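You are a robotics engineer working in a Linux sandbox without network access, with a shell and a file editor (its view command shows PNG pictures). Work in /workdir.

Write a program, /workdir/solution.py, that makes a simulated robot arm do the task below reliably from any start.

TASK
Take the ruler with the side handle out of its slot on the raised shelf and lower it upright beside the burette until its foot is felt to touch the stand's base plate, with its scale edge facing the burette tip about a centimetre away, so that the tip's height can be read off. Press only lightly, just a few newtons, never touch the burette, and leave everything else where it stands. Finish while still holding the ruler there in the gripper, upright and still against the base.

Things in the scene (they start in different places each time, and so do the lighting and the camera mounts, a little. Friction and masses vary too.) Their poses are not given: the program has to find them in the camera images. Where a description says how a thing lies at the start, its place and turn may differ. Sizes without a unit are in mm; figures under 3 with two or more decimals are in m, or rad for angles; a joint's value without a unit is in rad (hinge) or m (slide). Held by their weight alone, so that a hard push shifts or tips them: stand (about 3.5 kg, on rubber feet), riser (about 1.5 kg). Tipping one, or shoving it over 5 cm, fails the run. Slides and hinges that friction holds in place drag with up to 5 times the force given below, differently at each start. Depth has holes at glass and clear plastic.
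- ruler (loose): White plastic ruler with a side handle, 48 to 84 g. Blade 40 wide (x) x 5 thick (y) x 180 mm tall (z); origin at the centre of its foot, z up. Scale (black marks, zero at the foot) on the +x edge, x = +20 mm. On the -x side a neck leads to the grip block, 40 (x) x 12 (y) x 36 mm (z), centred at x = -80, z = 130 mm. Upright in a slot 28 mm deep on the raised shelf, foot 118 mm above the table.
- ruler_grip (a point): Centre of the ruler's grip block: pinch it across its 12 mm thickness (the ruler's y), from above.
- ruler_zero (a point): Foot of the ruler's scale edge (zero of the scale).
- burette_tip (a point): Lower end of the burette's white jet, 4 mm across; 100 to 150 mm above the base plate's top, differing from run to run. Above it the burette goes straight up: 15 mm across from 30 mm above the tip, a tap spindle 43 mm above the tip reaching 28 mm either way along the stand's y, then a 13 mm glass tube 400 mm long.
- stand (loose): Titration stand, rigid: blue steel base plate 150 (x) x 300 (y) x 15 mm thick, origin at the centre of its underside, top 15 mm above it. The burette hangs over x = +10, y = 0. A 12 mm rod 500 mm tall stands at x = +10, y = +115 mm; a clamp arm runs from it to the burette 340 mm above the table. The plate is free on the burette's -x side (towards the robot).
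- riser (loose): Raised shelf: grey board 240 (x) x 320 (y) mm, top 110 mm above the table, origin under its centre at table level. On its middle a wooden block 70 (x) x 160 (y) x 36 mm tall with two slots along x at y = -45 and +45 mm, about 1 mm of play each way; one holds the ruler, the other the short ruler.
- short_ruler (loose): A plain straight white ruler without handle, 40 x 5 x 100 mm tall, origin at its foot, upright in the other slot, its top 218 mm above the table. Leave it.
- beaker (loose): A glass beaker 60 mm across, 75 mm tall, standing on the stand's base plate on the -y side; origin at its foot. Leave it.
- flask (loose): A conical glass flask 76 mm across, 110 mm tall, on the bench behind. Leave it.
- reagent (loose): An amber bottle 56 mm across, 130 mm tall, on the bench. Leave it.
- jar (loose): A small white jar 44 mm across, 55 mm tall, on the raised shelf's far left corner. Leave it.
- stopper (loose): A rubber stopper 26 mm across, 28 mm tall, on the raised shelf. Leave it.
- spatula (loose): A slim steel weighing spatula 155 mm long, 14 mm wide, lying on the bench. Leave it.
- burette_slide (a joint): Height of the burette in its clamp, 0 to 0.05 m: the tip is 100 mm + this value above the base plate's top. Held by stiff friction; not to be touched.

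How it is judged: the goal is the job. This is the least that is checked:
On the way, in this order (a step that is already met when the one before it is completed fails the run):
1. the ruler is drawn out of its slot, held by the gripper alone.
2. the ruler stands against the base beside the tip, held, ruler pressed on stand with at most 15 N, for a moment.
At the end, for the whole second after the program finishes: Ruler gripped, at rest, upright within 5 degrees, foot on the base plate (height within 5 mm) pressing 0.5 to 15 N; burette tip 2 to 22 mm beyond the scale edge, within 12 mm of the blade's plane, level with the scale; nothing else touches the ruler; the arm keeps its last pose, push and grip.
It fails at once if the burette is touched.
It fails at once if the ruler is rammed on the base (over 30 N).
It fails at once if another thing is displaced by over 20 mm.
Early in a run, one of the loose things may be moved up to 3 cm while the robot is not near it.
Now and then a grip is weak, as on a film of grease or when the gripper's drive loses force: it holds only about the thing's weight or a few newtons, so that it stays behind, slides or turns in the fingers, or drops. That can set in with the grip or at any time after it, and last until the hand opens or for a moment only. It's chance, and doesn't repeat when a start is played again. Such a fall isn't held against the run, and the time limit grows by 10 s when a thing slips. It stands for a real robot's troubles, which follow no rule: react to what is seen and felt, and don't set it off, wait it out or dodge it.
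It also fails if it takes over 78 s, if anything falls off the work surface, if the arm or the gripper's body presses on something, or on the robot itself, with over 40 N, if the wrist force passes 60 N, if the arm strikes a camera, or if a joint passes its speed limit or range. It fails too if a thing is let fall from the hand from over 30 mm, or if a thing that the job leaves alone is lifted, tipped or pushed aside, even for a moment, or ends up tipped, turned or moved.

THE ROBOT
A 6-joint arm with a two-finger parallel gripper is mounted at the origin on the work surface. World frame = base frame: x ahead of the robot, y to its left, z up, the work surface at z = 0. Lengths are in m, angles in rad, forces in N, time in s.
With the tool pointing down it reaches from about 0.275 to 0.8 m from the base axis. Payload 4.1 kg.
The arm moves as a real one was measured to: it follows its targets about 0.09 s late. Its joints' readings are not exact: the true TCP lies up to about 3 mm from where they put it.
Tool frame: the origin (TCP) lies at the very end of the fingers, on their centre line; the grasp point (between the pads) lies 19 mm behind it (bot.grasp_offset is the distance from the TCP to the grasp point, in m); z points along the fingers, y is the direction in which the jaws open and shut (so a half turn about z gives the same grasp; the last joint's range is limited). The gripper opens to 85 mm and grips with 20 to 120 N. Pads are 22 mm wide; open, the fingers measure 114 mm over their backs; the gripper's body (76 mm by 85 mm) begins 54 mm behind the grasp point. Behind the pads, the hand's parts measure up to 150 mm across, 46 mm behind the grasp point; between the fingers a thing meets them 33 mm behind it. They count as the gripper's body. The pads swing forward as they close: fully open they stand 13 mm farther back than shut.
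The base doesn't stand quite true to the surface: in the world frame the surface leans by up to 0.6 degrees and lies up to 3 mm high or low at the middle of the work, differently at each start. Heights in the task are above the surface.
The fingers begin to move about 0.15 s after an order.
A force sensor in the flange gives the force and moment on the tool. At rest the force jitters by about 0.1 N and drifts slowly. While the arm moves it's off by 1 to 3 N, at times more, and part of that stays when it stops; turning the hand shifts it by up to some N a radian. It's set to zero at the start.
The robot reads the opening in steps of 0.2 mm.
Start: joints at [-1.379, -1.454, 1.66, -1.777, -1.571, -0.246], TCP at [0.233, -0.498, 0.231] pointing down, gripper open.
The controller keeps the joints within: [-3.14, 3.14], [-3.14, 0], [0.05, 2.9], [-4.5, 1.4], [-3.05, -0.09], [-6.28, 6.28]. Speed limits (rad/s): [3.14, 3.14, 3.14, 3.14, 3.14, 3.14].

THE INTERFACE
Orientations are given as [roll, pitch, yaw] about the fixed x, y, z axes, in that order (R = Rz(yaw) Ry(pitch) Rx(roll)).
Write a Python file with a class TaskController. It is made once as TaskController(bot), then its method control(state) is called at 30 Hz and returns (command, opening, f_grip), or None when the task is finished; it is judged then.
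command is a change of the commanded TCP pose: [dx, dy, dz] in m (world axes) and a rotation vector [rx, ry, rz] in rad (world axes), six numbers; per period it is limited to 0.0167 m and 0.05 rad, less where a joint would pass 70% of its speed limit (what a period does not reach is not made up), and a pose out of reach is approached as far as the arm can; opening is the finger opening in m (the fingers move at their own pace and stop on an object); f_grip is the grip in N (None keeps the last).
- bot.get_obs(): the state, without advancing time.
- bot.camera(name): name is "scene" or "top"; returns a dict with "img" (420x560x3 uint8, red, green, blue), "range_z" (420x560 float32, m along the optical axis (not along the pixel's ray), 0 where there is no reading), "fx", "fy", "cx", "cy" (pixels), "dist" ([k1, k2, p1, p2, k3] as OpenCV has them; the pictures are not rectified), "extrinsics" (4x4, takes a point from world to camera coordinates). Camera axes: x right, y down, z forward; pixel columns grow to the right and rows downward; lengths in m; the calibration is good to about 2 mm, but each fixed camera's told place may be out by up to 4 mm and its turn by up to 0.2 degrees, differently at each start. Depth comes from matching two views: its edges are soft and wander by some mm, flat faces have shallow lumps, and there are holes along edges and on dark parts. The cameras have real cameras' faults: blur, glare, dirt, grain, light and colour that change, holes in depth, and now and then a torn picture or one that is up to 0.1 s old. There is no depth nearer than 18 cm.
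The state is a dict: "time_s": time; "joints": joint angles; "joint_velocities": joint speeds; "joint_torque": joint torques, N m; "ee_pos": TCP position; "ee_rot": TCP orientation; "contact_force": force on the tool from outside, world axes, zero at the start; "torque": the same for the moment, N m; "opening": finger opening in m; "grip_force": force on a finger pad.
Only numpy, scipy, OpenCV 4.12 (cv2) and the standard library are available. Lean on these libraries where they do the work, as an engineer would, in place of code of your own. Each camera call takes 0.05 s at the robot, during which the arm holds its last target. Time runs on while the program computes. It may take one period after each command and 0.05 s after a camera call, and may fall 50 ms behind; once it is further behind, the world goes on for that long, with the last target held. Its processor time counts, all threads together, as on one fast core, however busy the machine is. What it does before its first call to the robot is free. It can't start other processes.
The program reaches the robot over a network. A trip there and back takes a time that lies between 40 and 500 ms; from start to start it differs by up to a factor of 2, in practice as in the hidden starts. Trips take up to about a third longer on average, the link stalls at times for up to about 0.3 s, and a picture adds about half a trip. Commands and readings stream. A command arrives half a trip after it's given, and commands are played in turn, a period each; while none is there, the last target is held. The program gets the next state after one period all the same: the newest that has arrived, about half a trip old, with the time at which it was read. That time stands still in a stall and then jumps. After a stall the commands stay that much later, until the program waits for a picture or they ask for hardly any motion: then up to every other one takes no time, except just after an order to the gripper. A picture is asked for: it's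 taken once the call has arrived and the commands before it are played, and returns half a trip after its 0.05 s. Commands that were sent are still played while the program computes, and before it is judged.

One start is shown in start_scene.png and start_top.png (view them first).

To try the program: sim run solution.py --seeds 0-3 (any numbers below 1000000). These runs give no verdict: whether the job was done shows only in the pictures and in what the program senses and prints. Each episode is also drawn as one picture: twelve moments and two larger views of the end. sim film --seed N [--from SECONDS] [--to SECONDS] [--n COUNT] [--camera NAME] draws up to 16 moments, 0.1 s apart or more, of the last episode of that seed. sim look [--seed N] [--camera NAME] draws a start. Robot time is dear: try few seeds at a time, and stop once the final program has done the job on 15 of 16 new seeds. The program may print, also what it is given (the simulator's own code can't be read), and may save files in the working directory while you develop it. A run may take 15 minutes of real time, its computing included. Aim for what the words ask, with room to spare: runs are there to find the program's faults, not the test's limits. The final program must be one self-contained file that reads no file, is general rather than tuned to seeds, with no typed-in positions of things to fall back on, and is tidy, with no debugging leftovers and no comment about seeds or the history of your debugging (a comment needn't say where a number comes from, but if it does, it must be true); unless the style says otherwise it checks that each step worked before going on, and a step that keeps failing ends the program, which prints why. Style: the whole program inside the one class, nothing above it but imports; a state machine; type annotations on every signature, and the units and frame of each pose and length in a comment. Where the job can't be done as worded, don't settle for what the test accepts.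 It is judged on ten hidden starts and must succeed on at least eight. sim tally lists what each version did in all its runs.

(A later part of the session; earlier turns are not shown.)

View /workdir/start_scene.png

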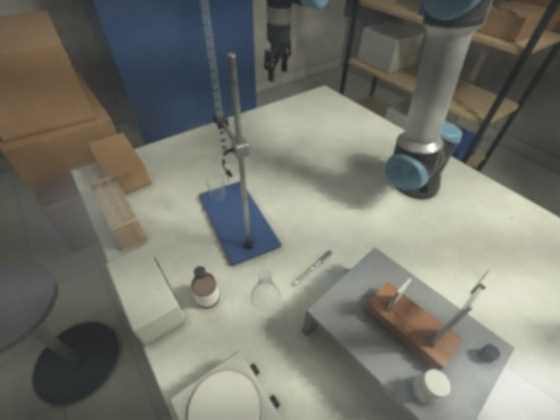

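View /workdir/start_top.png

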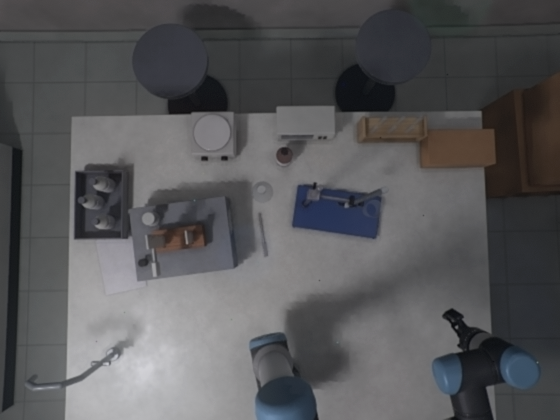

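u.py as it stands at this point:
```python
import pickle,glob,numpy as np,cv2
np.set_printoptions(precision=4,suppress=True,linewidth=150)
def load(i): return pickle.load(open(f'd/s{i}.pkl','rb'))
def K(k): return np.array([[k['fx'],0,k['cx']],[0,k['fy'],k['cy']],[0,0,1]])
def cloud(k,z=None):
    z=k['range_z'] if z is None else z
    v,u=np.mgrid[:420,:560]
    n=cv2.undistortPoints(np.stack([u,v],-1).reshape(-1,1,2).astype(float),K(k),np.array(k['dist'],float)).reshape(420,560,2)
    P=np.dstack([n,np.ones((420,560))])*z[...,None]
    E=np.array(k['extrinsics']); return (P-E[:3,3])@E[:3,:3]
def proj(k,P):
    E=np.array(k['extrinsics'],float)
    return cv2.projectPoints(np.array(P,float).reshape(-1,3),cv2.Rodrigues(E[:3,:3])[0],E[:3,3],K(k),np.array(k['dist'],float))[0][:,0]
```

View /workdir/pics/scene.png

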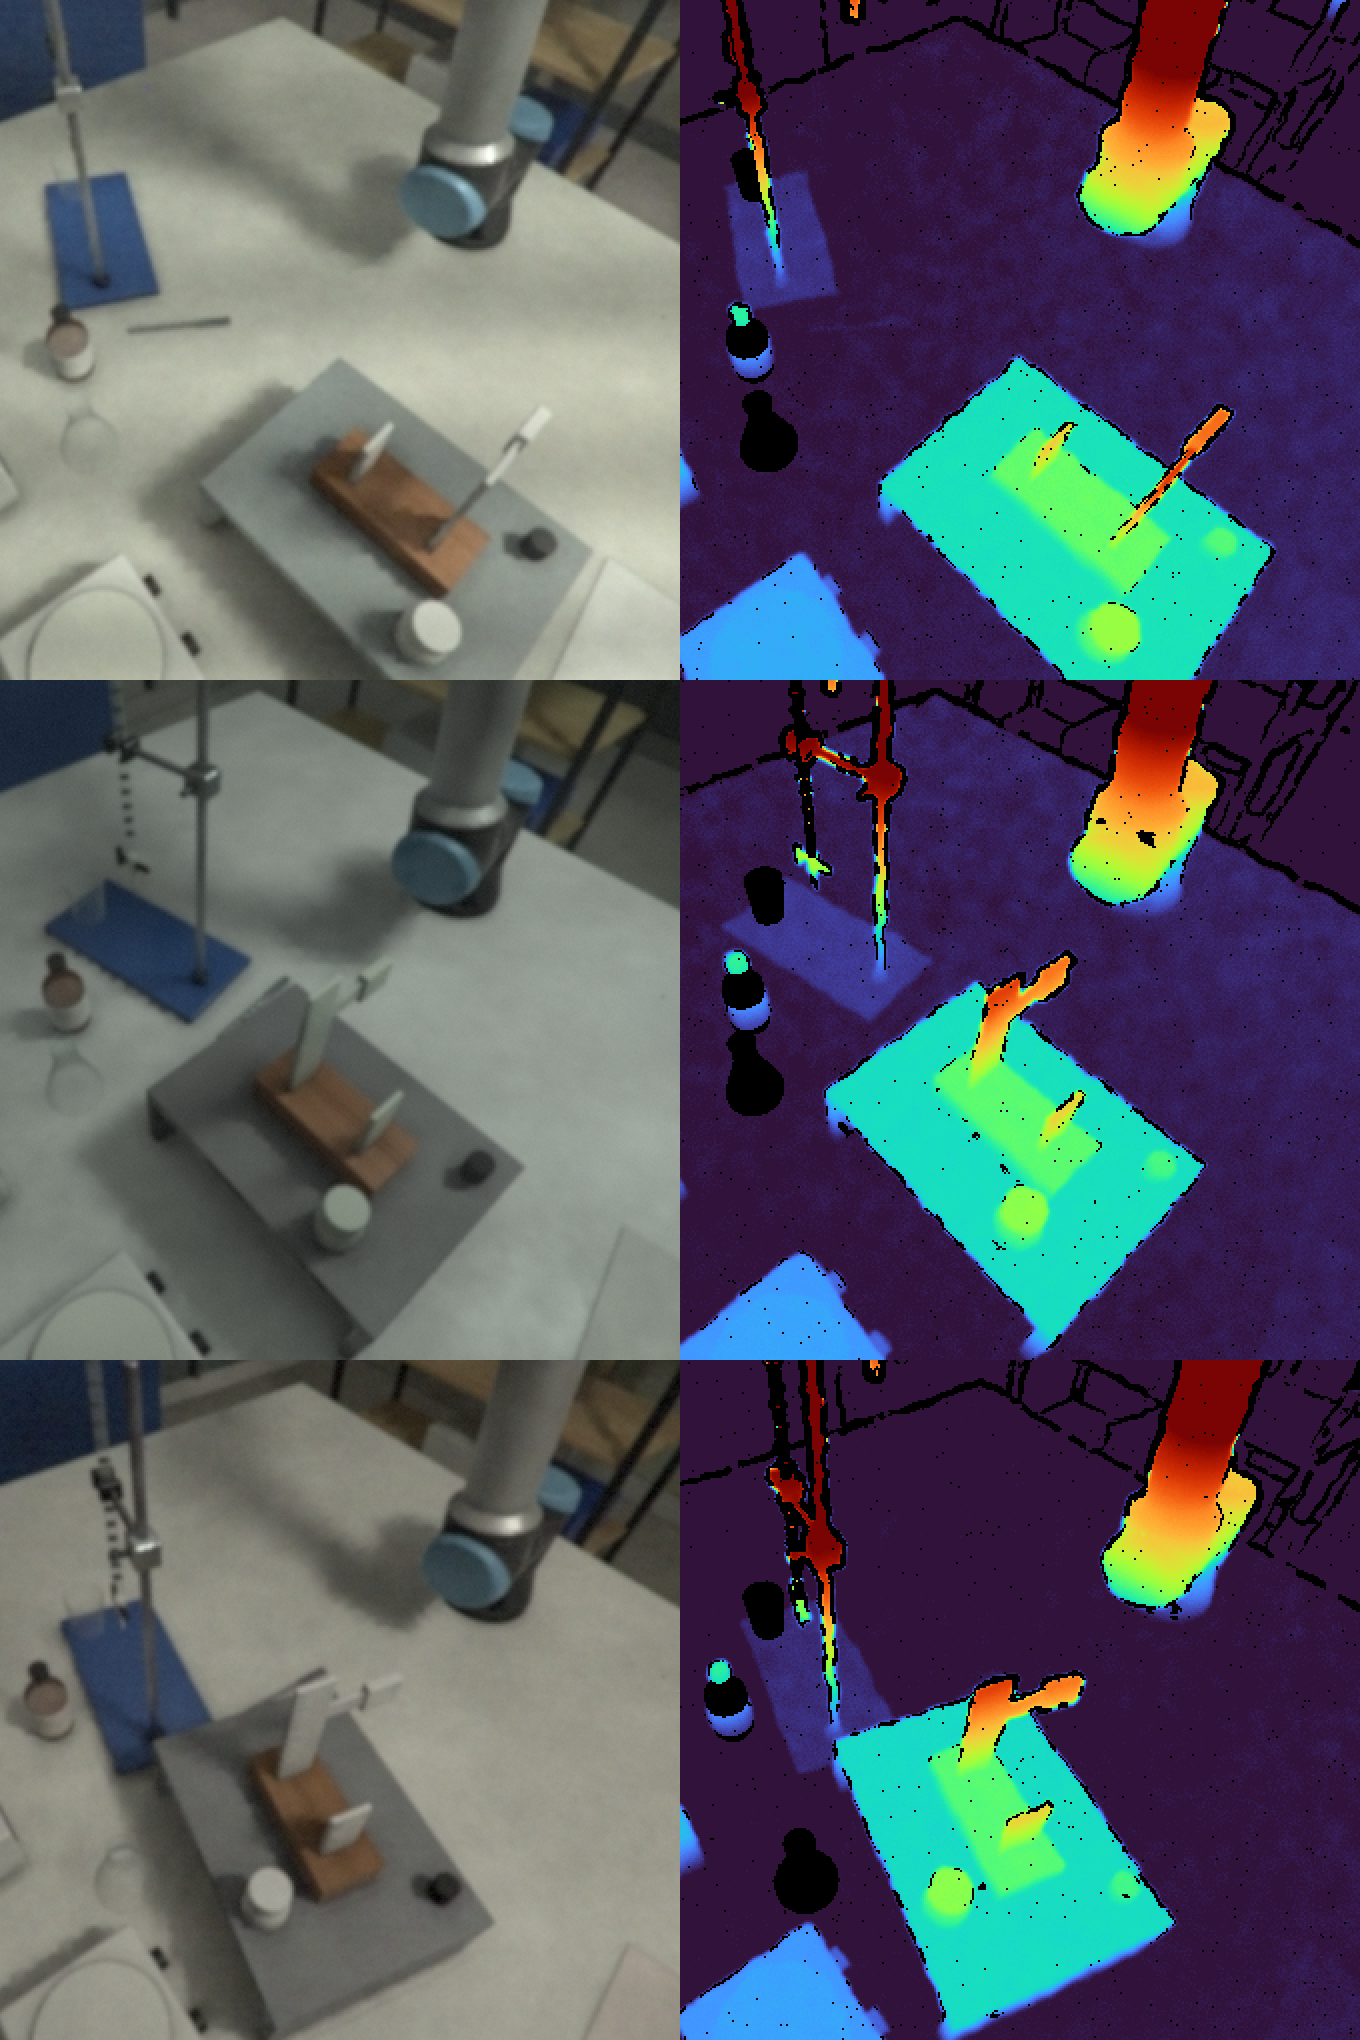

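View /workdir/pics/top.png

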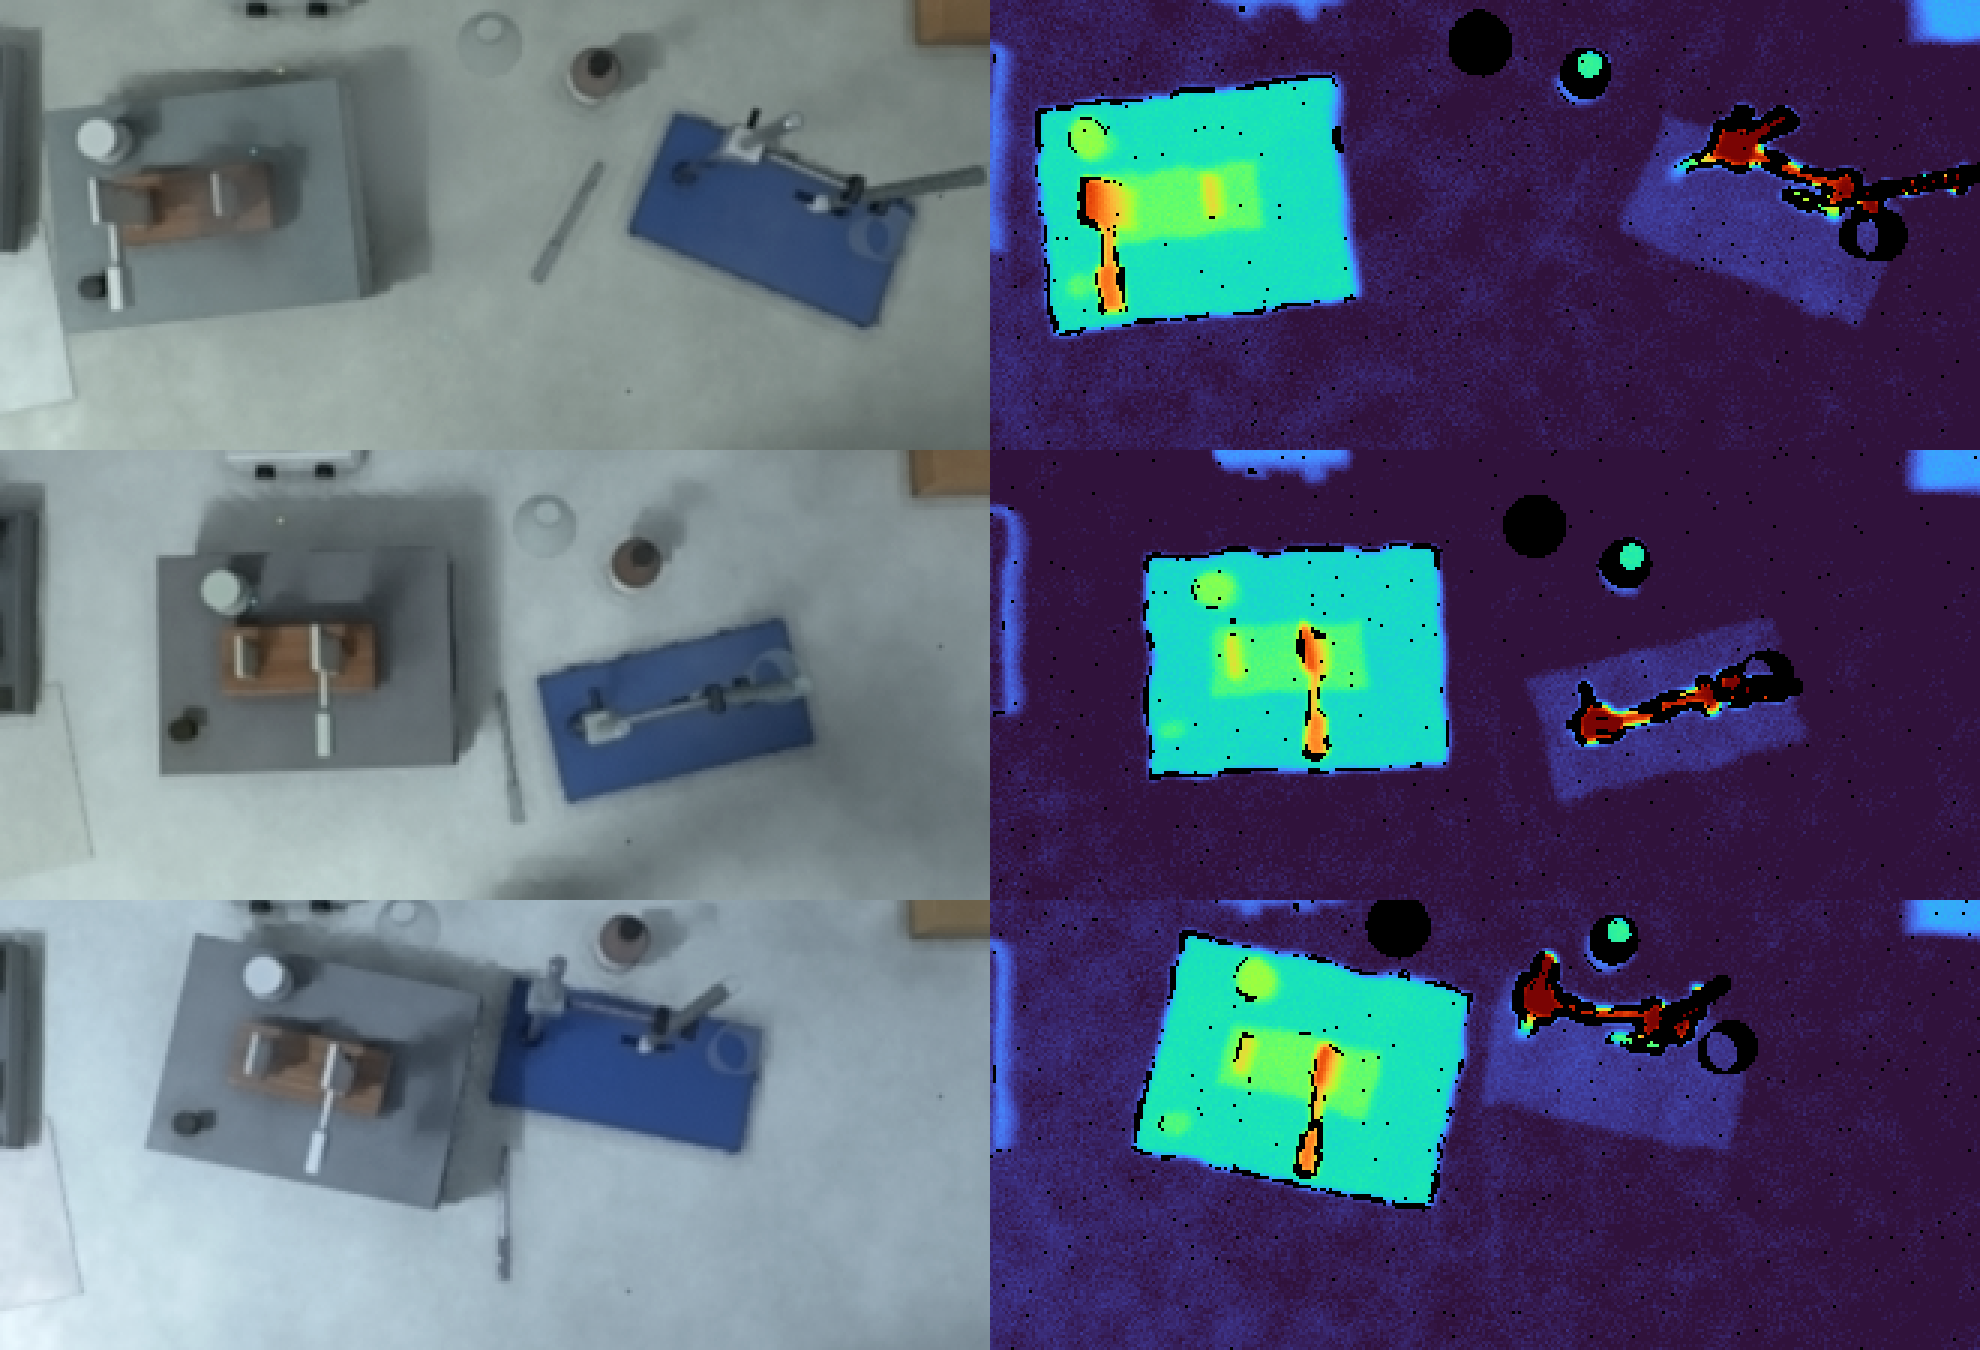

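```bash
cd /workdir; cat > p.py <<'E'
from u import *
import time
from scipy.optimize import least_squares
from scipy.ndimage import map_coordinates, gaussian_filter1d
from scipy.spatial.transform import Rotation as Rot
def table(P,z):
    Q=P[::4,::4][z[::4,::4]>0]
    Q=Q[(abs(Q[:,2])<.02)&(Q[:,0]>.15)&(Q[:,0]<.8)&(abs(Q[:,1])<.55)]
    A=np.c_[Q[:,:2]-[.5,0],np.ones(len(Q))]
    r=least_squares(lambda p:A@p-Q[:,2],np.zeros(3),jac=lambda p:A,loss='cauchy',f_scale=.002)
    return r.x, np.median(abs(r.fun))
for i in range(6):
    D=load(i)
    for c in('top','scene'):
        out=[]
        for k in D[c][:2]:
            P=cloud(k); p,s=table(P,k['range_z'])
            h=P[...,2]-((P[...,0]-.5)*p[0]+P[...,1]*p[1]+p[2])
            m=(abs(h-.11)<.01)&(P[...,0]>.4)&(P[...,0]<.7)&(P[...,1]>.1)&(P[...,1]<.4)
            im=k['img'].astype(float); b=(im[...,2]-im[...,0])/(im.sum(2)+1)
            m2=(b>.2)&(abs(h-.015)<.015)&(P[...,0]>.4)
            out+=[np.degrees(p[:2]),p[2]*1e3,s*1e3,np.median(h[m])*1e3,np.median(h[m2])*1e3,'|']
        print(i,c.ljust(5),*[o if isinstance(o,str) else np.round(o,2) for o in out])
E
python3 p.py
```

```text
0 top   [0.03 0.42] 2.72 2.31 109.42 15.29 | [0.06 0.43] 2.61 2.31 109.81 15.38 |
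0 scene [-0.21  0.49] 2.83 1.31 110.2 15.16 | [-0.23  0.49] 2.84 1.3 110.22 15.46 |
1 top   [-0.51  0.11] -1.5 2.44 109.75 15.68 | [-0.58  0.13] -1.62 2.36 109.66 15.5 |
1 scene [-0.48 -0.  ] 3.36 1.19 109.03 15.21 | [-0.48  0.02] 3.26 1.24 109.1 15.2 |
2 top   [0.23 0.38] -1.35 2.36 110.33 14.97 | [0.17 0.43] -1.25 2.45 110.32 15.24 |
2 scene [0.02 0.57] -1.82 1.29 109.39 15.28 | [0.02 0.58] -1.85 1.26 109.47 15.72 |
3 top   [0.55 0.05] 0.73 2.29 109.75 15.41 | [0.58 0.05] 0.68 2.33 109.74 15.11 |
3 scene [0.64 0.11] -5.26 1.28 110.14 15.16 | [0.61 0.12] -5.28 1.29 110.09 15.18 |
4 top   [-0.39  0.03] -3.02 2.43 109.84 15.18 | [-0.39  0.01] -3.19 2.42 109.97 15.43 |
4 scene [-0.56 -0.12] 6.02 1.17 109.89 15.59 | [-0.55 -0.12] 5.94 1.15 110.0 15.28 |
5 top   [-0.08  0.54] 4.39 2.29 109.64 14.97 | [-0.07  0.52] 4.37 2.29 109.37 14.37 |
5 scene [-0.08  0.36] -1.48 1.27 110.26 14.8 | [-0.1   0.37] -1.51 1.24 110.28 15.05 |
```

```bash
cd /workdir; cat > p.py <<'E'
from u import *
import time, itertools
from scipy.optimize import least_squares
from scipy.ndimage import map_coordinates, gaussian_filter1d
from scipy.spatial.transform import Rotation as Rot
def level(k):
    P=cloud(k); z=k['range_z']
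    Q=P[::4,::4][z[::4,::4]>0]
    Q=Q[(abs(Q[:,2])<.02)&(Q[:,0]>.15)&(Q[:,0]<.8)&(abs(Q[:,1])<.55)]
    A=np.c_[Q[:,:2]-[.5,0],np.ones(len(Q))]
    p=least_squares(lambda p:A@p-Q[:,2],np.zeros(3),jac=lambda p:A,loss='cauchy',f_scale=.002).x
    T=np.eye(4);T[:3,:3]=Rot.from_rotvec([p[1],-p[0],0]).as_matrix();T[:3,3]=np.array([.5,0,p[2]])-T[:3,:3]@[.5,0,0]
    k=dict(k);k['extrinsics']=np.array(k['extrinsics'])@T; k['P']=cloud(k); return k
def pose(p):
    T=np.eye(4);T[:3,:3]=Rot.from_euler('xyz',p[3:]).as_matrix();T[:3,3]=p[:3];return T
def tf(T,P): return P@T[:3,:3].T+T[:3,3]
def rect(xy):
    (cx,cy),(w,h),a=cv2.minAreaRect((xy*1000).astype(np.float32)); a=np.radians(a)
    if w>h: w,h,a=h,w,a+np.pi/2
    return np.array([cx/1e3,cy/1e3,0,0,0,(a+np.pi/2)%np.pi-np.pi/2]),w/1e3,h/1e3
def find(k,m,size):
    m=cv2.morphologyEx(m.astype(np.uint8),cv2.MORPH_OPEN,np.ones((3,3),np.uint8))
    n,l,st,_=cv2.connectedComponentsWithStats(cv2.dilate(m,np.ones((3,3),np.uint8)))
    best=[]
    for j in range(1,n):
        if st[j,4]<600: continue
        p,w,h=rect(k['P'][(l==j)&(m>0)][:,:2]); best.append((abs(w-size[0])+abs(h-size[1]),p,w,h))
    return min(best,key=lambda b:b[0])
def outline(boxes,eye,step=.006):
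    pts=[];tan=[];out=[]
    for lo,hi in boxes:
        lo,hi=np.array(lo,float),np.array(hi,float);b=(lo,hi)
        for a in range(3):
            i,j=(a+1)%3,(a+2)%3
            for si,sj in itertools.product((0,1),repeat=2):
                if ((eye[i]-b[si][i])*(2*si-1)>0)==((eye[j]-b[sj][j])*(2*sj-1)>0): continue
                for s in np.arange(lo[a]+step,hi[a]-step/2,step):
                    p=np.zeros(3);p[a]=s;p[i]=b[si][i];p[j]=b[sj][j];pts.append(p);tan.append(np.eye(3)[a]);out.append((lo+hi)/2)
    return np.array(pts),np.array(tan),np.array(out)
def fit(k,feat,boxes,p,free,signed,draw=None):
    p=p.copy();E=k['extrinsics'];eye=np.linalg.inv(E@pose(p))[:3,3]
    X,Tn,C=outline(boxes,eye)
    for reach in (5,3,2.5):
        T=pose(p);uv=proj(k,tf(T,X));t=proj(k,tf(T,X+.001*Tn))-uv;t/=np.linalg.norm(t,axis=1)[:,None]
        n=np.c_[t[:,1],-t[:,0]];n*=np.sign(((uv-proj(k,tf(T,C)))*n).sum(1))[:,None]
        s=np.arange(-reach,reach+.01,.125)
        g=0
        for o in(-1,0,1):
            q=(uv+o*t)[:,None]+s[None,:,None]*n[:,None]
            g=g+cv2.remap(feat,q[...,0].astype(np.float32),q[...,1].astype(np.float32),cv2.INTER_CUBIC).reshape(len(uv),len(s),-1)/3
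        g=gaussian_filter1d(g,5,axis=1,order=1,mode='nearest')*8
        g=-g[...,0] if signed else np.linalg.norm(g,axis=2)
        j=g.argmax(1);w=g.max(1);ok=(j>2)&(j<len(s)-3)&(w>.3*np.percentile(w,70))
        hit=uv+s[j][:,None]*n
        def res(v):
            q=p.copy();q[free]=v[:-1]
            return ((proj(k,tf(pose(q),X[ok]))-hit[ok])*n[ok]).sum(1)+v[-1]
        r=least_squares(res,np.r_[p[free],0],loss='cauchy',f_scale=.3,x_scale='jac');p[free]=r.x[:-1]
    if draw is not None:
        for h in hit[ok]: cv2.circle(draw,tuple(((h+.5)*4).astype(int)),1,(0,0,255),-1)
        for h in proj(k,tf(pose(p),X)): cv2.circle(draw,tuple(((h+.5)*4).astype(int)),1,(0,255,0),-1)
    return p,r.x[-1],np.median(abs(r.fun)),(abs(r.fun)<.7).sum()/len(X)
PL=[((-.075,-.15,0),(.075,.15,.015))]
BL=[((-.035,-.08,.11),(.035,.08,.146))]
BO=[((-.12,-.16,.10),(.12,.16,.11))]
if __name__=='__main__':
  for i in range(6):
    D=load(i)
    for c in('top','scene'):
      for f in range(2):
        k=level(D[c][f]);P=k['P'];im=k['img'].astype(np.float32)
        blue=(im[...,2]-im[...,0])/(im.sum(2)+1)
        if c=='top':
            s0=find(k,(blue>.13)&(abs(P[...,2]-.015)<.015),(.15,.3))
            r0=find(k,(P[...,2]>.095)&(P[...,2]<.16)&(k['range_z']>0),(.24,.32))
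        dr=cv2.resize(k['img'][...,::-1],None,fx=4,fy=4,interpolation=cv2.INTER_CUBIC)
        a=fit(k,im[...,2]-im[...,0],PL,s0[1],[0,1,5],True,dr)
        a2=fit(k,-im[...,0],PL,s0[1],[0,1,5],True)
        b=fit(k,im[...,0]-im[...,2],BL,r0[1],[0,1,5],True,dr)
        d=fit(k,im,BO,r0[1],[0,1,5],False,dr)
        F=lambda a:'%7.1f %7.1f %6.2f (%5.2f %.2f %.2f)'%(a[0][0]*1e3,a[0][1]*1e3,np.degrees(a[0][5]),*a[1:])
        print(i,c.ljust(5),F(a),F(a2),'|',F(b),F(d))
        cv2.imwrite(f'pics/f{i}{c}.png',dr[500:1250,400:1800] if c=='top' else dr[500:,700:2100])
E
python3 p.py
```

```text
0 top     537.4  -336.1 -22.34 (-0.54 0.21 0.72)   538.7  -338.4 -22.43 ( 0.55 0.18 0.80) |   555.0   299.8   6.01 ( 0.22 0.40 0.74)   553.5   299.0   6.34 (-0.12 0.13 0.80)
0 top     537.4  -336.1 -22.39 (-0.48 0.20 0.74)   538.6  -338.3 -22.43 ( 0.54 0.16 0.80) |   555.4   298.8   5.28 (-0.00 0.43 0.76)   553.6   299.0   6.33 (-0.13 0.13 0.80)
0 scene   528.9  -343.1 -22.29 (-0.56 0.18 0.98)   530.2  -343.6 -22.43 ( 0.11 0.16 0.77) |   545.1   292.4   6.33 (-0.31 0.26 0.88)   545.9   293.6   6.39 (-0.31 0.19 0.70)
0 scene   528.9  -343.3 -22.34 (-0.55 0.18 0.98)   530.1  -343.2 -22.47 ( 0.03 0.13 0.75) |   544.9   293.3   6.13 (-0.31 0.20 0.86)   544.6   294.1   6.41 (-0.77 0.19 0.71)
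1 top     484.8  -215.8  12.46 (-0.41 0.21 0.95)   485.9  -215.9  12.40 ( 0.22 0.10 0.90) |   547.8   203.6   0.82 ( 0.04 0.21 0.83)   546.9   202.1   0.87 (-0.32 0.07 0.77)
1 top     484.6  -215.0  12.28 (-0.40 0.22 0.91)   485.9  -216.0  12.40 ( 0.24 0.11 0.89) |   547.9   204.3   0.20 ( 0.05 0.31 0.81)   546.7   202.2   0.88 (-0.33 0.09 0.77)
1 scene   491.0  -220.8  12.38 (-1.19 0.07 0.99)   494.0  -219.4  12.42 (-0.67 0.18 0.93) |   553.5   193.6   1.15 (-0.66 0.19 0.76)   553.2   195.5   0.98 (-1.38 0.11 0.72)
1 scene   491.4  -220.9  12.47 (-1.18 0.08 0.99)   493.8  -219.4  12.50 (-0.66 0.17 0.94) |   551.9   193.2   0.53 (-0.60 0.22 0.69)   553.2   195.5   0.92 (-1.37 0.12 0.73)
2 top     524.7  -365.4 -19.17 (-0.29 0.23 0.68)   524.5  -363.8 -19.55 (-0.01 0.11 0.90) |   499.3   279.6   6.76 ( 0.51 0.32 0.74)   500.1   276.3   6.47 (-0.13 0.11 0.71)
2 top     524.5  -364.3 -19.69 (-0.39 0.23 0.71)   524.5  -363.9 -19.54 ( 0.01 0.11 0.89) |   498.9   279.2   6.94 ( 0.18 0.38 0.68)   500.0   276.3   6.48 (-0.13 0.12 0.70)
2 scene   520.3  -356.9 -19.17 (-0.95 0.15 0.99)   521.0  -355.9 -19.45 (-0.51 0.12 0.98) |   493.9   278.9   6.55 (-0.50 0.25 0.83)   503.0   275.5   6.72 ( 1.55 0.06 0.68)
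2 scene   520.4  -356.6 -19.36 (-0.95 0.19 1.00)   520.9  -356.1 -19.50 (-0.51 0.12 0.99) |   493.8   279.0   6.58 (-0.59 0.27 0.85)   502.8   275.6   6.67 ( 1.53 0.06 0.68)
3 top     526.1  -231.8  -1.10 (-0.50 0.24 0.95)   525.3  -232.9  -1.32 ( 0.03 0.15 0.92) |   567.3   247.8   9.32 (-0.15 0.24 0.79)   568.2   238.8  10.46 (-0.24 0.13 0.71)
3 top     526.1  -231.8  -1.23 (-0.49 0.25 0.93)   525.3  -232.8  -1.30 ( 0.04 0.09 0.93) |   567.3   247.7   9.23 (-0.13 0.27 0.73)   568.3   238.8  10.47 (-0.25 0.13 0.71)
3 scene   525.1  -231.5  -1.18 (-0.94 0.07 0.95)   525.9  -230.5  -1.18 (-0.57 0.08 0.94) |   565.1   248.7  10.19 (-0.34 0.17 0.87)   566.9   249.0  10.37 (-0.01 0.27 0.82)
3 scene   524.9  -231.2  -1.16 (-0.95 0.07 0.95)   525.8  -230.5  -1.18 (-0.58 0.08 0.92) |   565.1   248.6  10.24 (-0.30 0.19 0.88)   566.9   249.2  10.34 (-0.03 0.28 0.83)
4 top     530.8  -242.3 -20.00 (-0.11 0.25 0.83)   531.1  -241.7 -20.24 ( 0.22 0.23 0.77) |   510.0   221.0  25.42 (-0.08 0.27 0.86)   510.1   218.1  26.03 ( 0.05 0.20 0.61)
4 top     531.1  -242.5 -20.06 (-0.09 0.24 0.91)   531.3  -241.7 -20.25 ( 0.25 0.27 0.77) |   509.8   221.4  25.70 (-0.16 0.22 0.92)   509.8   218.2  25.97 ( 0.01 0.14 0.61)
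4 scene   526.0  -248.2 -19.55 (-0.81 0.20 0.99)   528.3  -244.8 -19.61 (-0.41 0.18 0.82) |   504.4   214.1  26.24 (-0.15 0.27 0.92)   504.1   215.2  26.22 (-0.93 0.14 0.72)
4 scene   526.2  -247.9 -19.65 (-0.82 0.21 0.97)   528.1  -244.8 -19.49 (-0.39 0.14 0.81) |   504.5   214.0  26.40 (-0.16 0.30 0.88)   502.1   213.0  26.24 (-0.38 0.14 0.70)
5 top     589.7  -168.3 -12.75 (-0.68 0.30 0.76)   589.4  -169.5 -12.57 (-0.07 0.08 0.89) |   581.1   180.0 -12.61 ( 0.24 0.26 0.81)   579.1   179.5 -12.92 (-0.63 0.12 0.83)
5 top     589.8  -168.7 -12.78 (-0.60 0.30 0.76)   589.4  -169.4 -12.57 (-0.07 0.07 0.90) |   581.2   181.6 -12.51 ( 0.28 0.34 0.71)   579.1   179.5 -12.91 (-0.64 0.11 0.83)
5 scene   591.2  -174.6 -12.19 (-0.63 0.15 0.78)   594.0  -171.6 -12.08 ( 0.30 0.17 0.70) |   575.7   178.8 -12.70 (-1.29 0.16 0.69)   581.7   186.9 -12.52 (-0.58 0.16 0.67)
5 scene   591.1  -174.3 -12.36 (-0.61 0.14 0.74)   593.9  -171.6 -12.09 ( 0.30 0.16 0.70) |   575.1   177.8 -13.04 (-1.32 0.13 0.71)   581.5   187.0 -12.53 (-0.60 0.16 0.67)
```

View /workdir/pics/f3top.png

View /workdir/pics/f1scene.png

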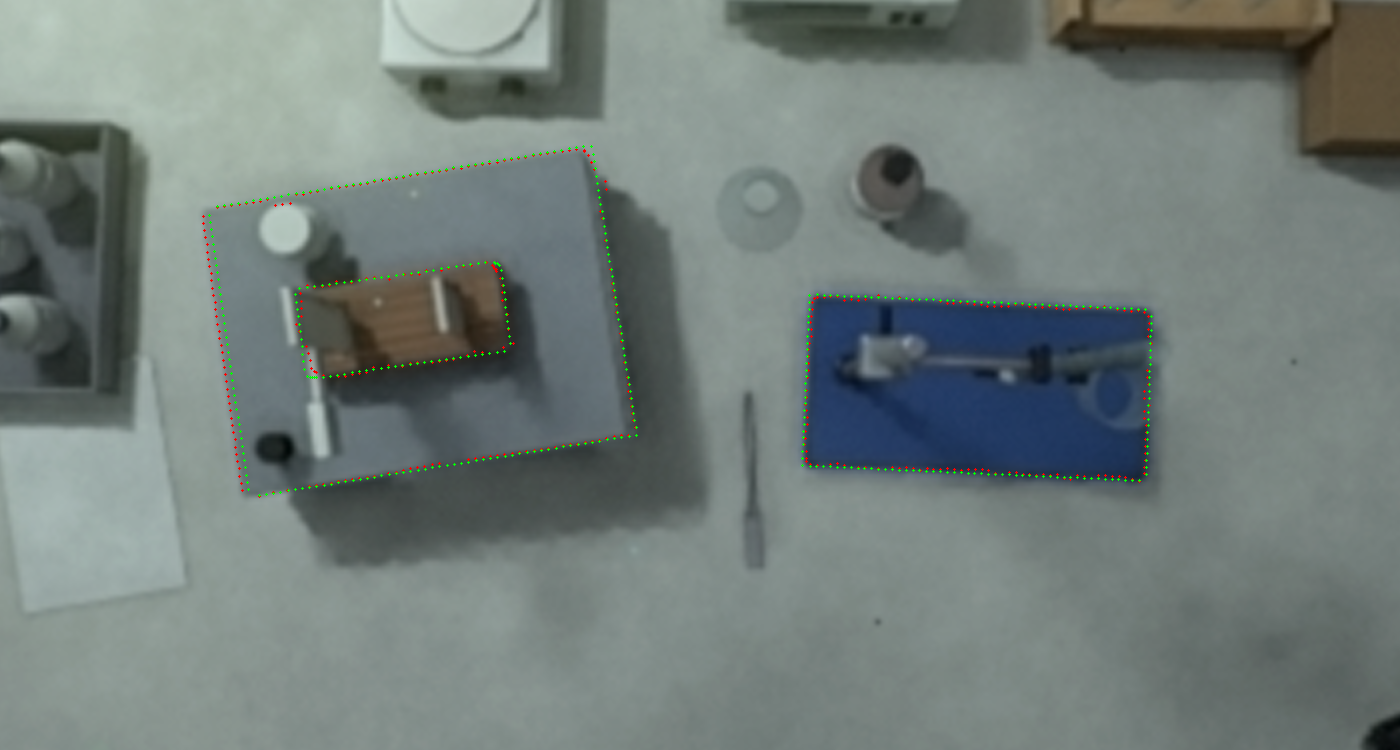

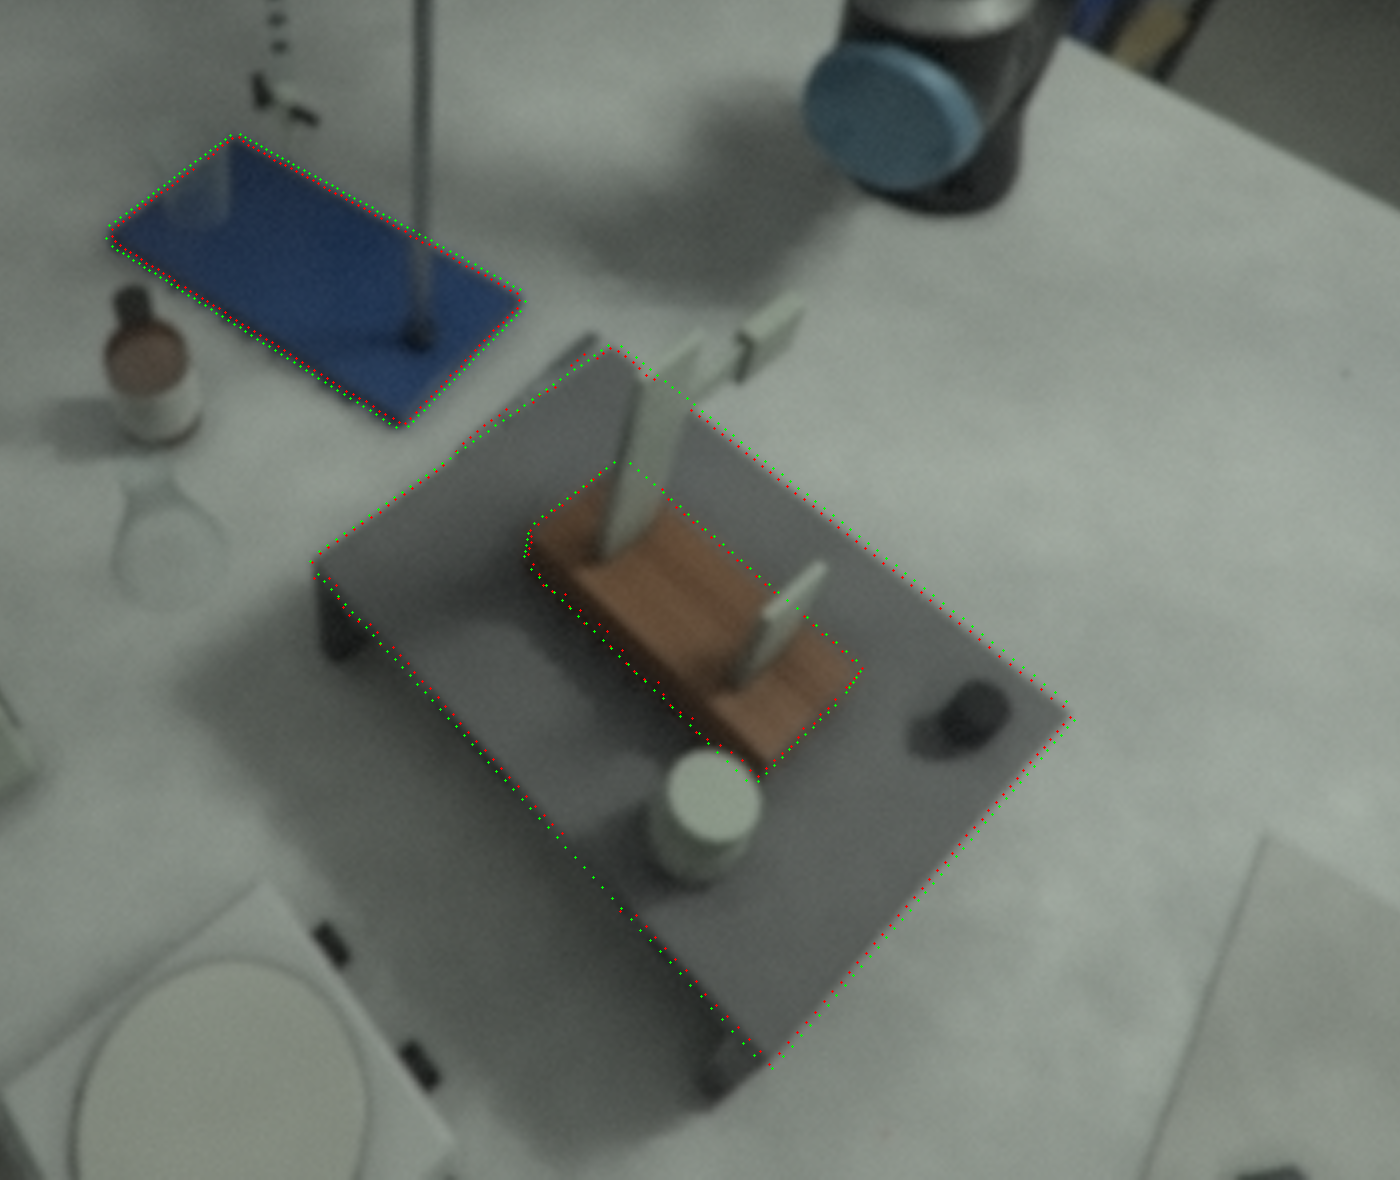

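```bash
cd /workdir; cat > p2.py <<'E'
from p import *
def filled(k):
    h=k['P'][...,2].astype(np.float32);v=(k['range_z']>0).astype(np.float32)
    return h,v
def hf(k,lo,hi):
    h,v=filled(k);f=np.clip((h-lo)/(hi-lo),0,1)*v
    g=cv2.GaussianBlur(f,(0,0),1)/(cv2.GaussianBlur(v,(0,0),1)+1e-6)
    return np.where(v>0,f,g).astype(np.float32)
for i in range(6):
    D=load(i)
    for c in('top','scene'):
      for f in range(2):
        k=level(D[c][f]);P=k['P'];im=k['img'].astype(np.float32)
        blue=(im[...,2]-im[...,0])/(im.sum(2)+1)
        s0=find(k,(blue>.13)&(abs(P[...,2]-.015)<.015),(.15,.3))
        r0=find(k,(P[...,2]>.095)&(P[...,2]<.16)&(k['range_z']>0),(.24,.32))
        L=np.log(im+10)
        a=fit(k,L[...,2]-L[...,0],PL,s0[1],[0,1,5],True)
        a2=fit(k,hf(k,0,.015),[((-.075,-.15,.0149),(.075,.15,.015))],s0[1],[0,1,5],True)
        b=fit(k,L[...,0]-L[...,2],BL,r0[1],[0,1,5],True)
        d=fit(k,hf(k,0,.11),BO,r0[1],[0,1,5],True)
        F=lambda a:'%7.1f %7.1f %6.2f (%5.2f %.2f %.2f)'%(a[0][0]*1e3,a[0][1]*1e3,np.degrees(a[0][5]),*a[1:])
        G=lambda a:'[%6.1f %6.1f %6.1f %3.0f %3.0f]'%(a[1][0]*1e3,a[1][1]*1e3,np.degrees(a[1][5]),a[2]*1e3,a[3]*1e3)
        print(i,c.ljust(5),G(s0),F(a),F(a2),'|',G(r0),F(b),F(d))
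E
python3 p2.py
```

```text
0 top   [ 538.8 -338.6  -22.4 153 303]   537.9  -336.9 -22.47 (-0.25 0.12 0.75)   538.1  -336.6 -22.22 (-0.21 0.56 0.50) | [ 555.6  296.6    5.8 238 323]   555.0   299.1   5.53 ( 0.26 0.29 0.77)   555.6   293.9   6.43 ( 0.06 0.33 0.87)
0 top   [ 538.4 -337.8  -22.7 153 302]   537.8  -337.0 -22.49 (-0.25 0.11 0.75)   540.6  -335.9 -21.53 ( 0.19 0.67 0.44) | [ 554.5  296.8    6.5 237 325]   555.2   297.7   5.38 ( 0.14 0.36 0.69)   554.8   294.0   6.44 ( 0.16 0.52 0.70)
0 scene [ 532.6 -335.6  -22.4 144 308]   529.8  -342.4 -22.44 (-0.96 0.09 0.98)   532.4  -334.8 -22.30 (-0.25 0.38 0.71) | [ 541.8  291.9    6.2 250 327]   545.5   293.0   6.33 (-0.33 0.19 0.95)   546.5   292.9   6.51 ( 0.23 0.28 0.84)
0 scene [ 533.6 -333.4  -22.5 143 303]   529.9  -342.6 -22.46 (-0.92 0.11 0.97)   532.6  -335.3 -22.24 ( 0.15 0.39 0.73) | [ 542.2  291.9    6.3 249 326]   545.3   293.1   6.31 (-0.37 0.24 0.93)   546.2   293.2   6.35 ( 0.13 0.35 0.80)
1 top   [ 485.9 -216.6   12.2 154 302]   485.8  -216.0  12.38 (-0.22 0.11 0.94)   486.7  -215.8  12.48 (-0.20 0.53 0.61) | [ 549.7  202.6    1.5 240 321]   551.4   201.9   0.28 ( 0.22 0.23 0.86)   547.5   200.2   1.29 ( 0.15 0.35 0.72)
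1 top   [ 485.9 -216.6   12.1 153 302]   485.8  -216.0  12.36 (-0.21 0.09 0.93)   485.4  -215.2  12.41 (-0.02 0.50 0.66) | [ 546.9  201.4    1.1 237 319]   551.2   201.8   0.34 ( 0.21 0.21 0.85)   545.9   199.7   0.97 ( 0.05 0.32 0.77)
1 scene [ 493.5 -218.0   12.2 149 293]   493.1  -219.2  12.38 (-1.41 0.09 0.99)   495.9  -217.2  12.35 (-0.09 0.39 0.73) | [ 551.3  192.2    0.7 248 322]   553.8   194.4   1.68 (-0.66 0.19 0.75)   555.6   194.6   0.93 (-0.44 0.37 0.80)
1 scene [ 493.5 -216.4   12.5 147 290]   492.8  -218.5  12.43 (-1.37 0.07 0.99)   494.6  -217.9  12.21 ( 0.16 0.34 0.76) | [ 551.6  192.2    1.2 246 322]   553.9   194.7   1.49 (-0.69 0.29 0.79)   555.5   194.7   0.91 (-0.39 0.40 0.73)
2 top   [ 524.8 -365.1  -19.5 149 302]   524.1  -364.2 -19.58 (-0.75 0.10 0.74)   526.3  -362.9 -19.18 ( 0.19 0.55 0.51) | [ 500.7  276.7    6.4 241 326]   498.4   278.3   6.36 ( 1.09 0.24 0.68)   499.7   275.6   6.77 ( 0.15 0.53 0.65)
2 top   [ 524.3 -365.1  -19.7 149 303]   524.1  -364.3 -19.62 (-0.72 0.09 0.74)   526.6  -361.5 -18.56 ( 0.16 0.49 0.52) | [ 500.9  276.1    6.1 240 328]   498.6   277.9   7.02 ( 1.03 0.31 0.67)   500.7   276.1   6.28 ( 0.16 0.49 0.64)
2 scene [ 523.1 -349.7  -19.5 140 284]   521.1  -355.5 -19.33 (-1.36 0.09 0.97)   522.3  -352.3 -19.64 ( 0.04 0.41 0.77) | [ 490.8  277.7    6.0 249 324]   494.3   279.1   6.51 (-0.76 0.24 0.74)   496.0   278.7   6.50 (-0.33 0.43 0.73)
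2 scene [ 523.5 -348.7  -19.5 140 282]   521.0  -355.5 -19.38 (-1.37 0.10 0.97)   522.0  -353.5 -19.25 ( 0.03 0.28 0.75) | [ 491.1  278.2    6.4 249 323]   494.3   279.1   6.42 (-0.72 0.28 0.69)   495.8   278.7   6.52 (-0.37 0.42 0.72)
3 top   [ 525.2 -233.4   -1.6 150 302]   525.1  -232.7  -1.30 (-0.51 0.13 0.95)   525.4  -227.6  -1.01 (-0.09 0.46 0.66) | [ 568.7  246.3   10.1 239 323]   564.7   245.0   9.70 ( 0.01 0.33 0.69)   567.4   244.6  10.20 ( 0.40 0.35 0.80)
3 top   [ 524.9 -233.2   -1.6 150 302]   525.1  -232.7  -1.30 (-0.51 0.12 0.95)   526.3  -231.3  -0.88 (-0.23 0.46 0.64) | [ 568.1  246.7   10.5 241 323]   565.1   244.8   9.73 ( 0.06 0.31 0.64)   567.2   244.4  10.49 ( 0.31 0.31 0.79)
3 scene [ 527.2 -227.4   -1.0 145 295]   525.6  -230.6  -1.20 (-1.36 0.03 0.93)   527.7  -228.7  -1.25 ( 0.33 0.38 0.70) | [ 563.0  247.1   10.2 248 327]   565.0   248.3  10.02 (-0.34 0.22 0.77)   566.6   248.9  10.48 (-0.02 0.27 0.86)
3 scene [ 527.2 -226.5   -1.5 144 293]   525.5  -230.6  -1.21 (-1.36 0.02 0.93)   527.4  -226.4  -1.36 ( 0.18 0.39 0.69) | [ 561.2  247.3   10.4 253 325]   565.0   248.1   9.78 (-0.30 0.18 0.74)   566.6   248.9  10.45 ( 0.06 0.32 0.84)
4 top   [ 530.3 -242.2  -19.6 145 298]   531.5  -241.8 -20.22 (-0.45 0.18 0.89)   531.6  -241.7 -20.33 ( 0.05 0.62 0.49) | [ 510.7  221.1   25.5 239 322]   513.9   221.6  26.24 (-0.11 0.23 0.77)   509.2   218.7  26.03 (-0.15 0.28 0.89)
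4 top   [ 529.0 -241.8  -20.2 146 298]   531.5  -241.9 -20.13 (-0.41 0.16 0.90)   530.5  -239.6 -19.75 (-0.02 0.41 0.58) | [ 509.8  220.6   26.0 241 323]   513.6   221.8  26.24 (-0.05 0.19 0.75)   508.7   218.7  25.90 (-0.14 0.27 0.79)
4 scene [ 530.5 -240.3  -20.0 142 291]   527.7  -246.0 -19.55 (-1.21 0.12 0.96)   529.6  -243.3 -20.02 ( 0.23 0.39 0.62) | [ 501.9  212.7   26.2 250 323]   504.2   214.5  26.10 (-0.02 0.30 0.83)   506.5   215.0  26.27 (-0.01 0.27 0.79)
4 scene [ 529.4 -240.8  -20.7 144 293]   527.7  -245.9 -19.41 (-1.24 0.11 0.93)   529.5  -240.3 -19.00 (-0.15 0.34 0.68) | [ 502.2  212.8   26.3 251 324]   504.1   214.4  26.40 (-0.09 0.31 0.81)   506.7   215.0  26.31 (-0.12 0.37 0.78)
5 top   [ 587.6 -169.5  -12.3 150 307]   589.5  -169.3 -12.61 (-0.55 0.08 0.90)   588.7  -168.9 -13.21 (-0.24 0.62 0.49) | [ 581.3  180.4  -12.5 235 322]   581.1   179.3 -12.95 ( 0.22 0.26 0.85)   579.4   177.6 -12.31 (-0.13 0.37 0.76)
5 top   [ 588.2 -169.8  -12.2 150 307]   589.5  -169.4 -12.63 (-0.53 0.09 0.91)   589.3  -168.7 -11.92 (-0.13 0.55 0.51) | [ 578.7  179.5  -12.7 237 319]   580.9   178.9 -12.72 ( 0.22 0.28 0.90)   579.6   178.1 -12.55 (-0.24 0.37 0.79)
5 scene [ 605.3 -170.5  -12.1 120 289]   592.2  -173.3 -12.13 (-1.01 0.14 0.79)   591.3  -171.1 -12.28 ( 0.52 0.36 0.56) | [ 576.4  175.8  -13.0 247 327]   578.4   176.9 -12.91 (-0.66 0.42 0.70)   581.0   180.0 -13.08 ( 0.44 0.40 0.76)
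5 scene [ 603.9 -171.1  -12.1 121 290]   592.1  -173.7 -12.19 (-1.02 0.16 0.80)   592.1  -169.1 -12.26 ( 0.21 0.40 0.53) | [ 576.2  175.2  -13.2 247 328]   577.8   176.4 -12.55 (-0.87 0.27 0.70)   581.6   179.9 -12.92 ( 0.29 0.41 0.72)
```

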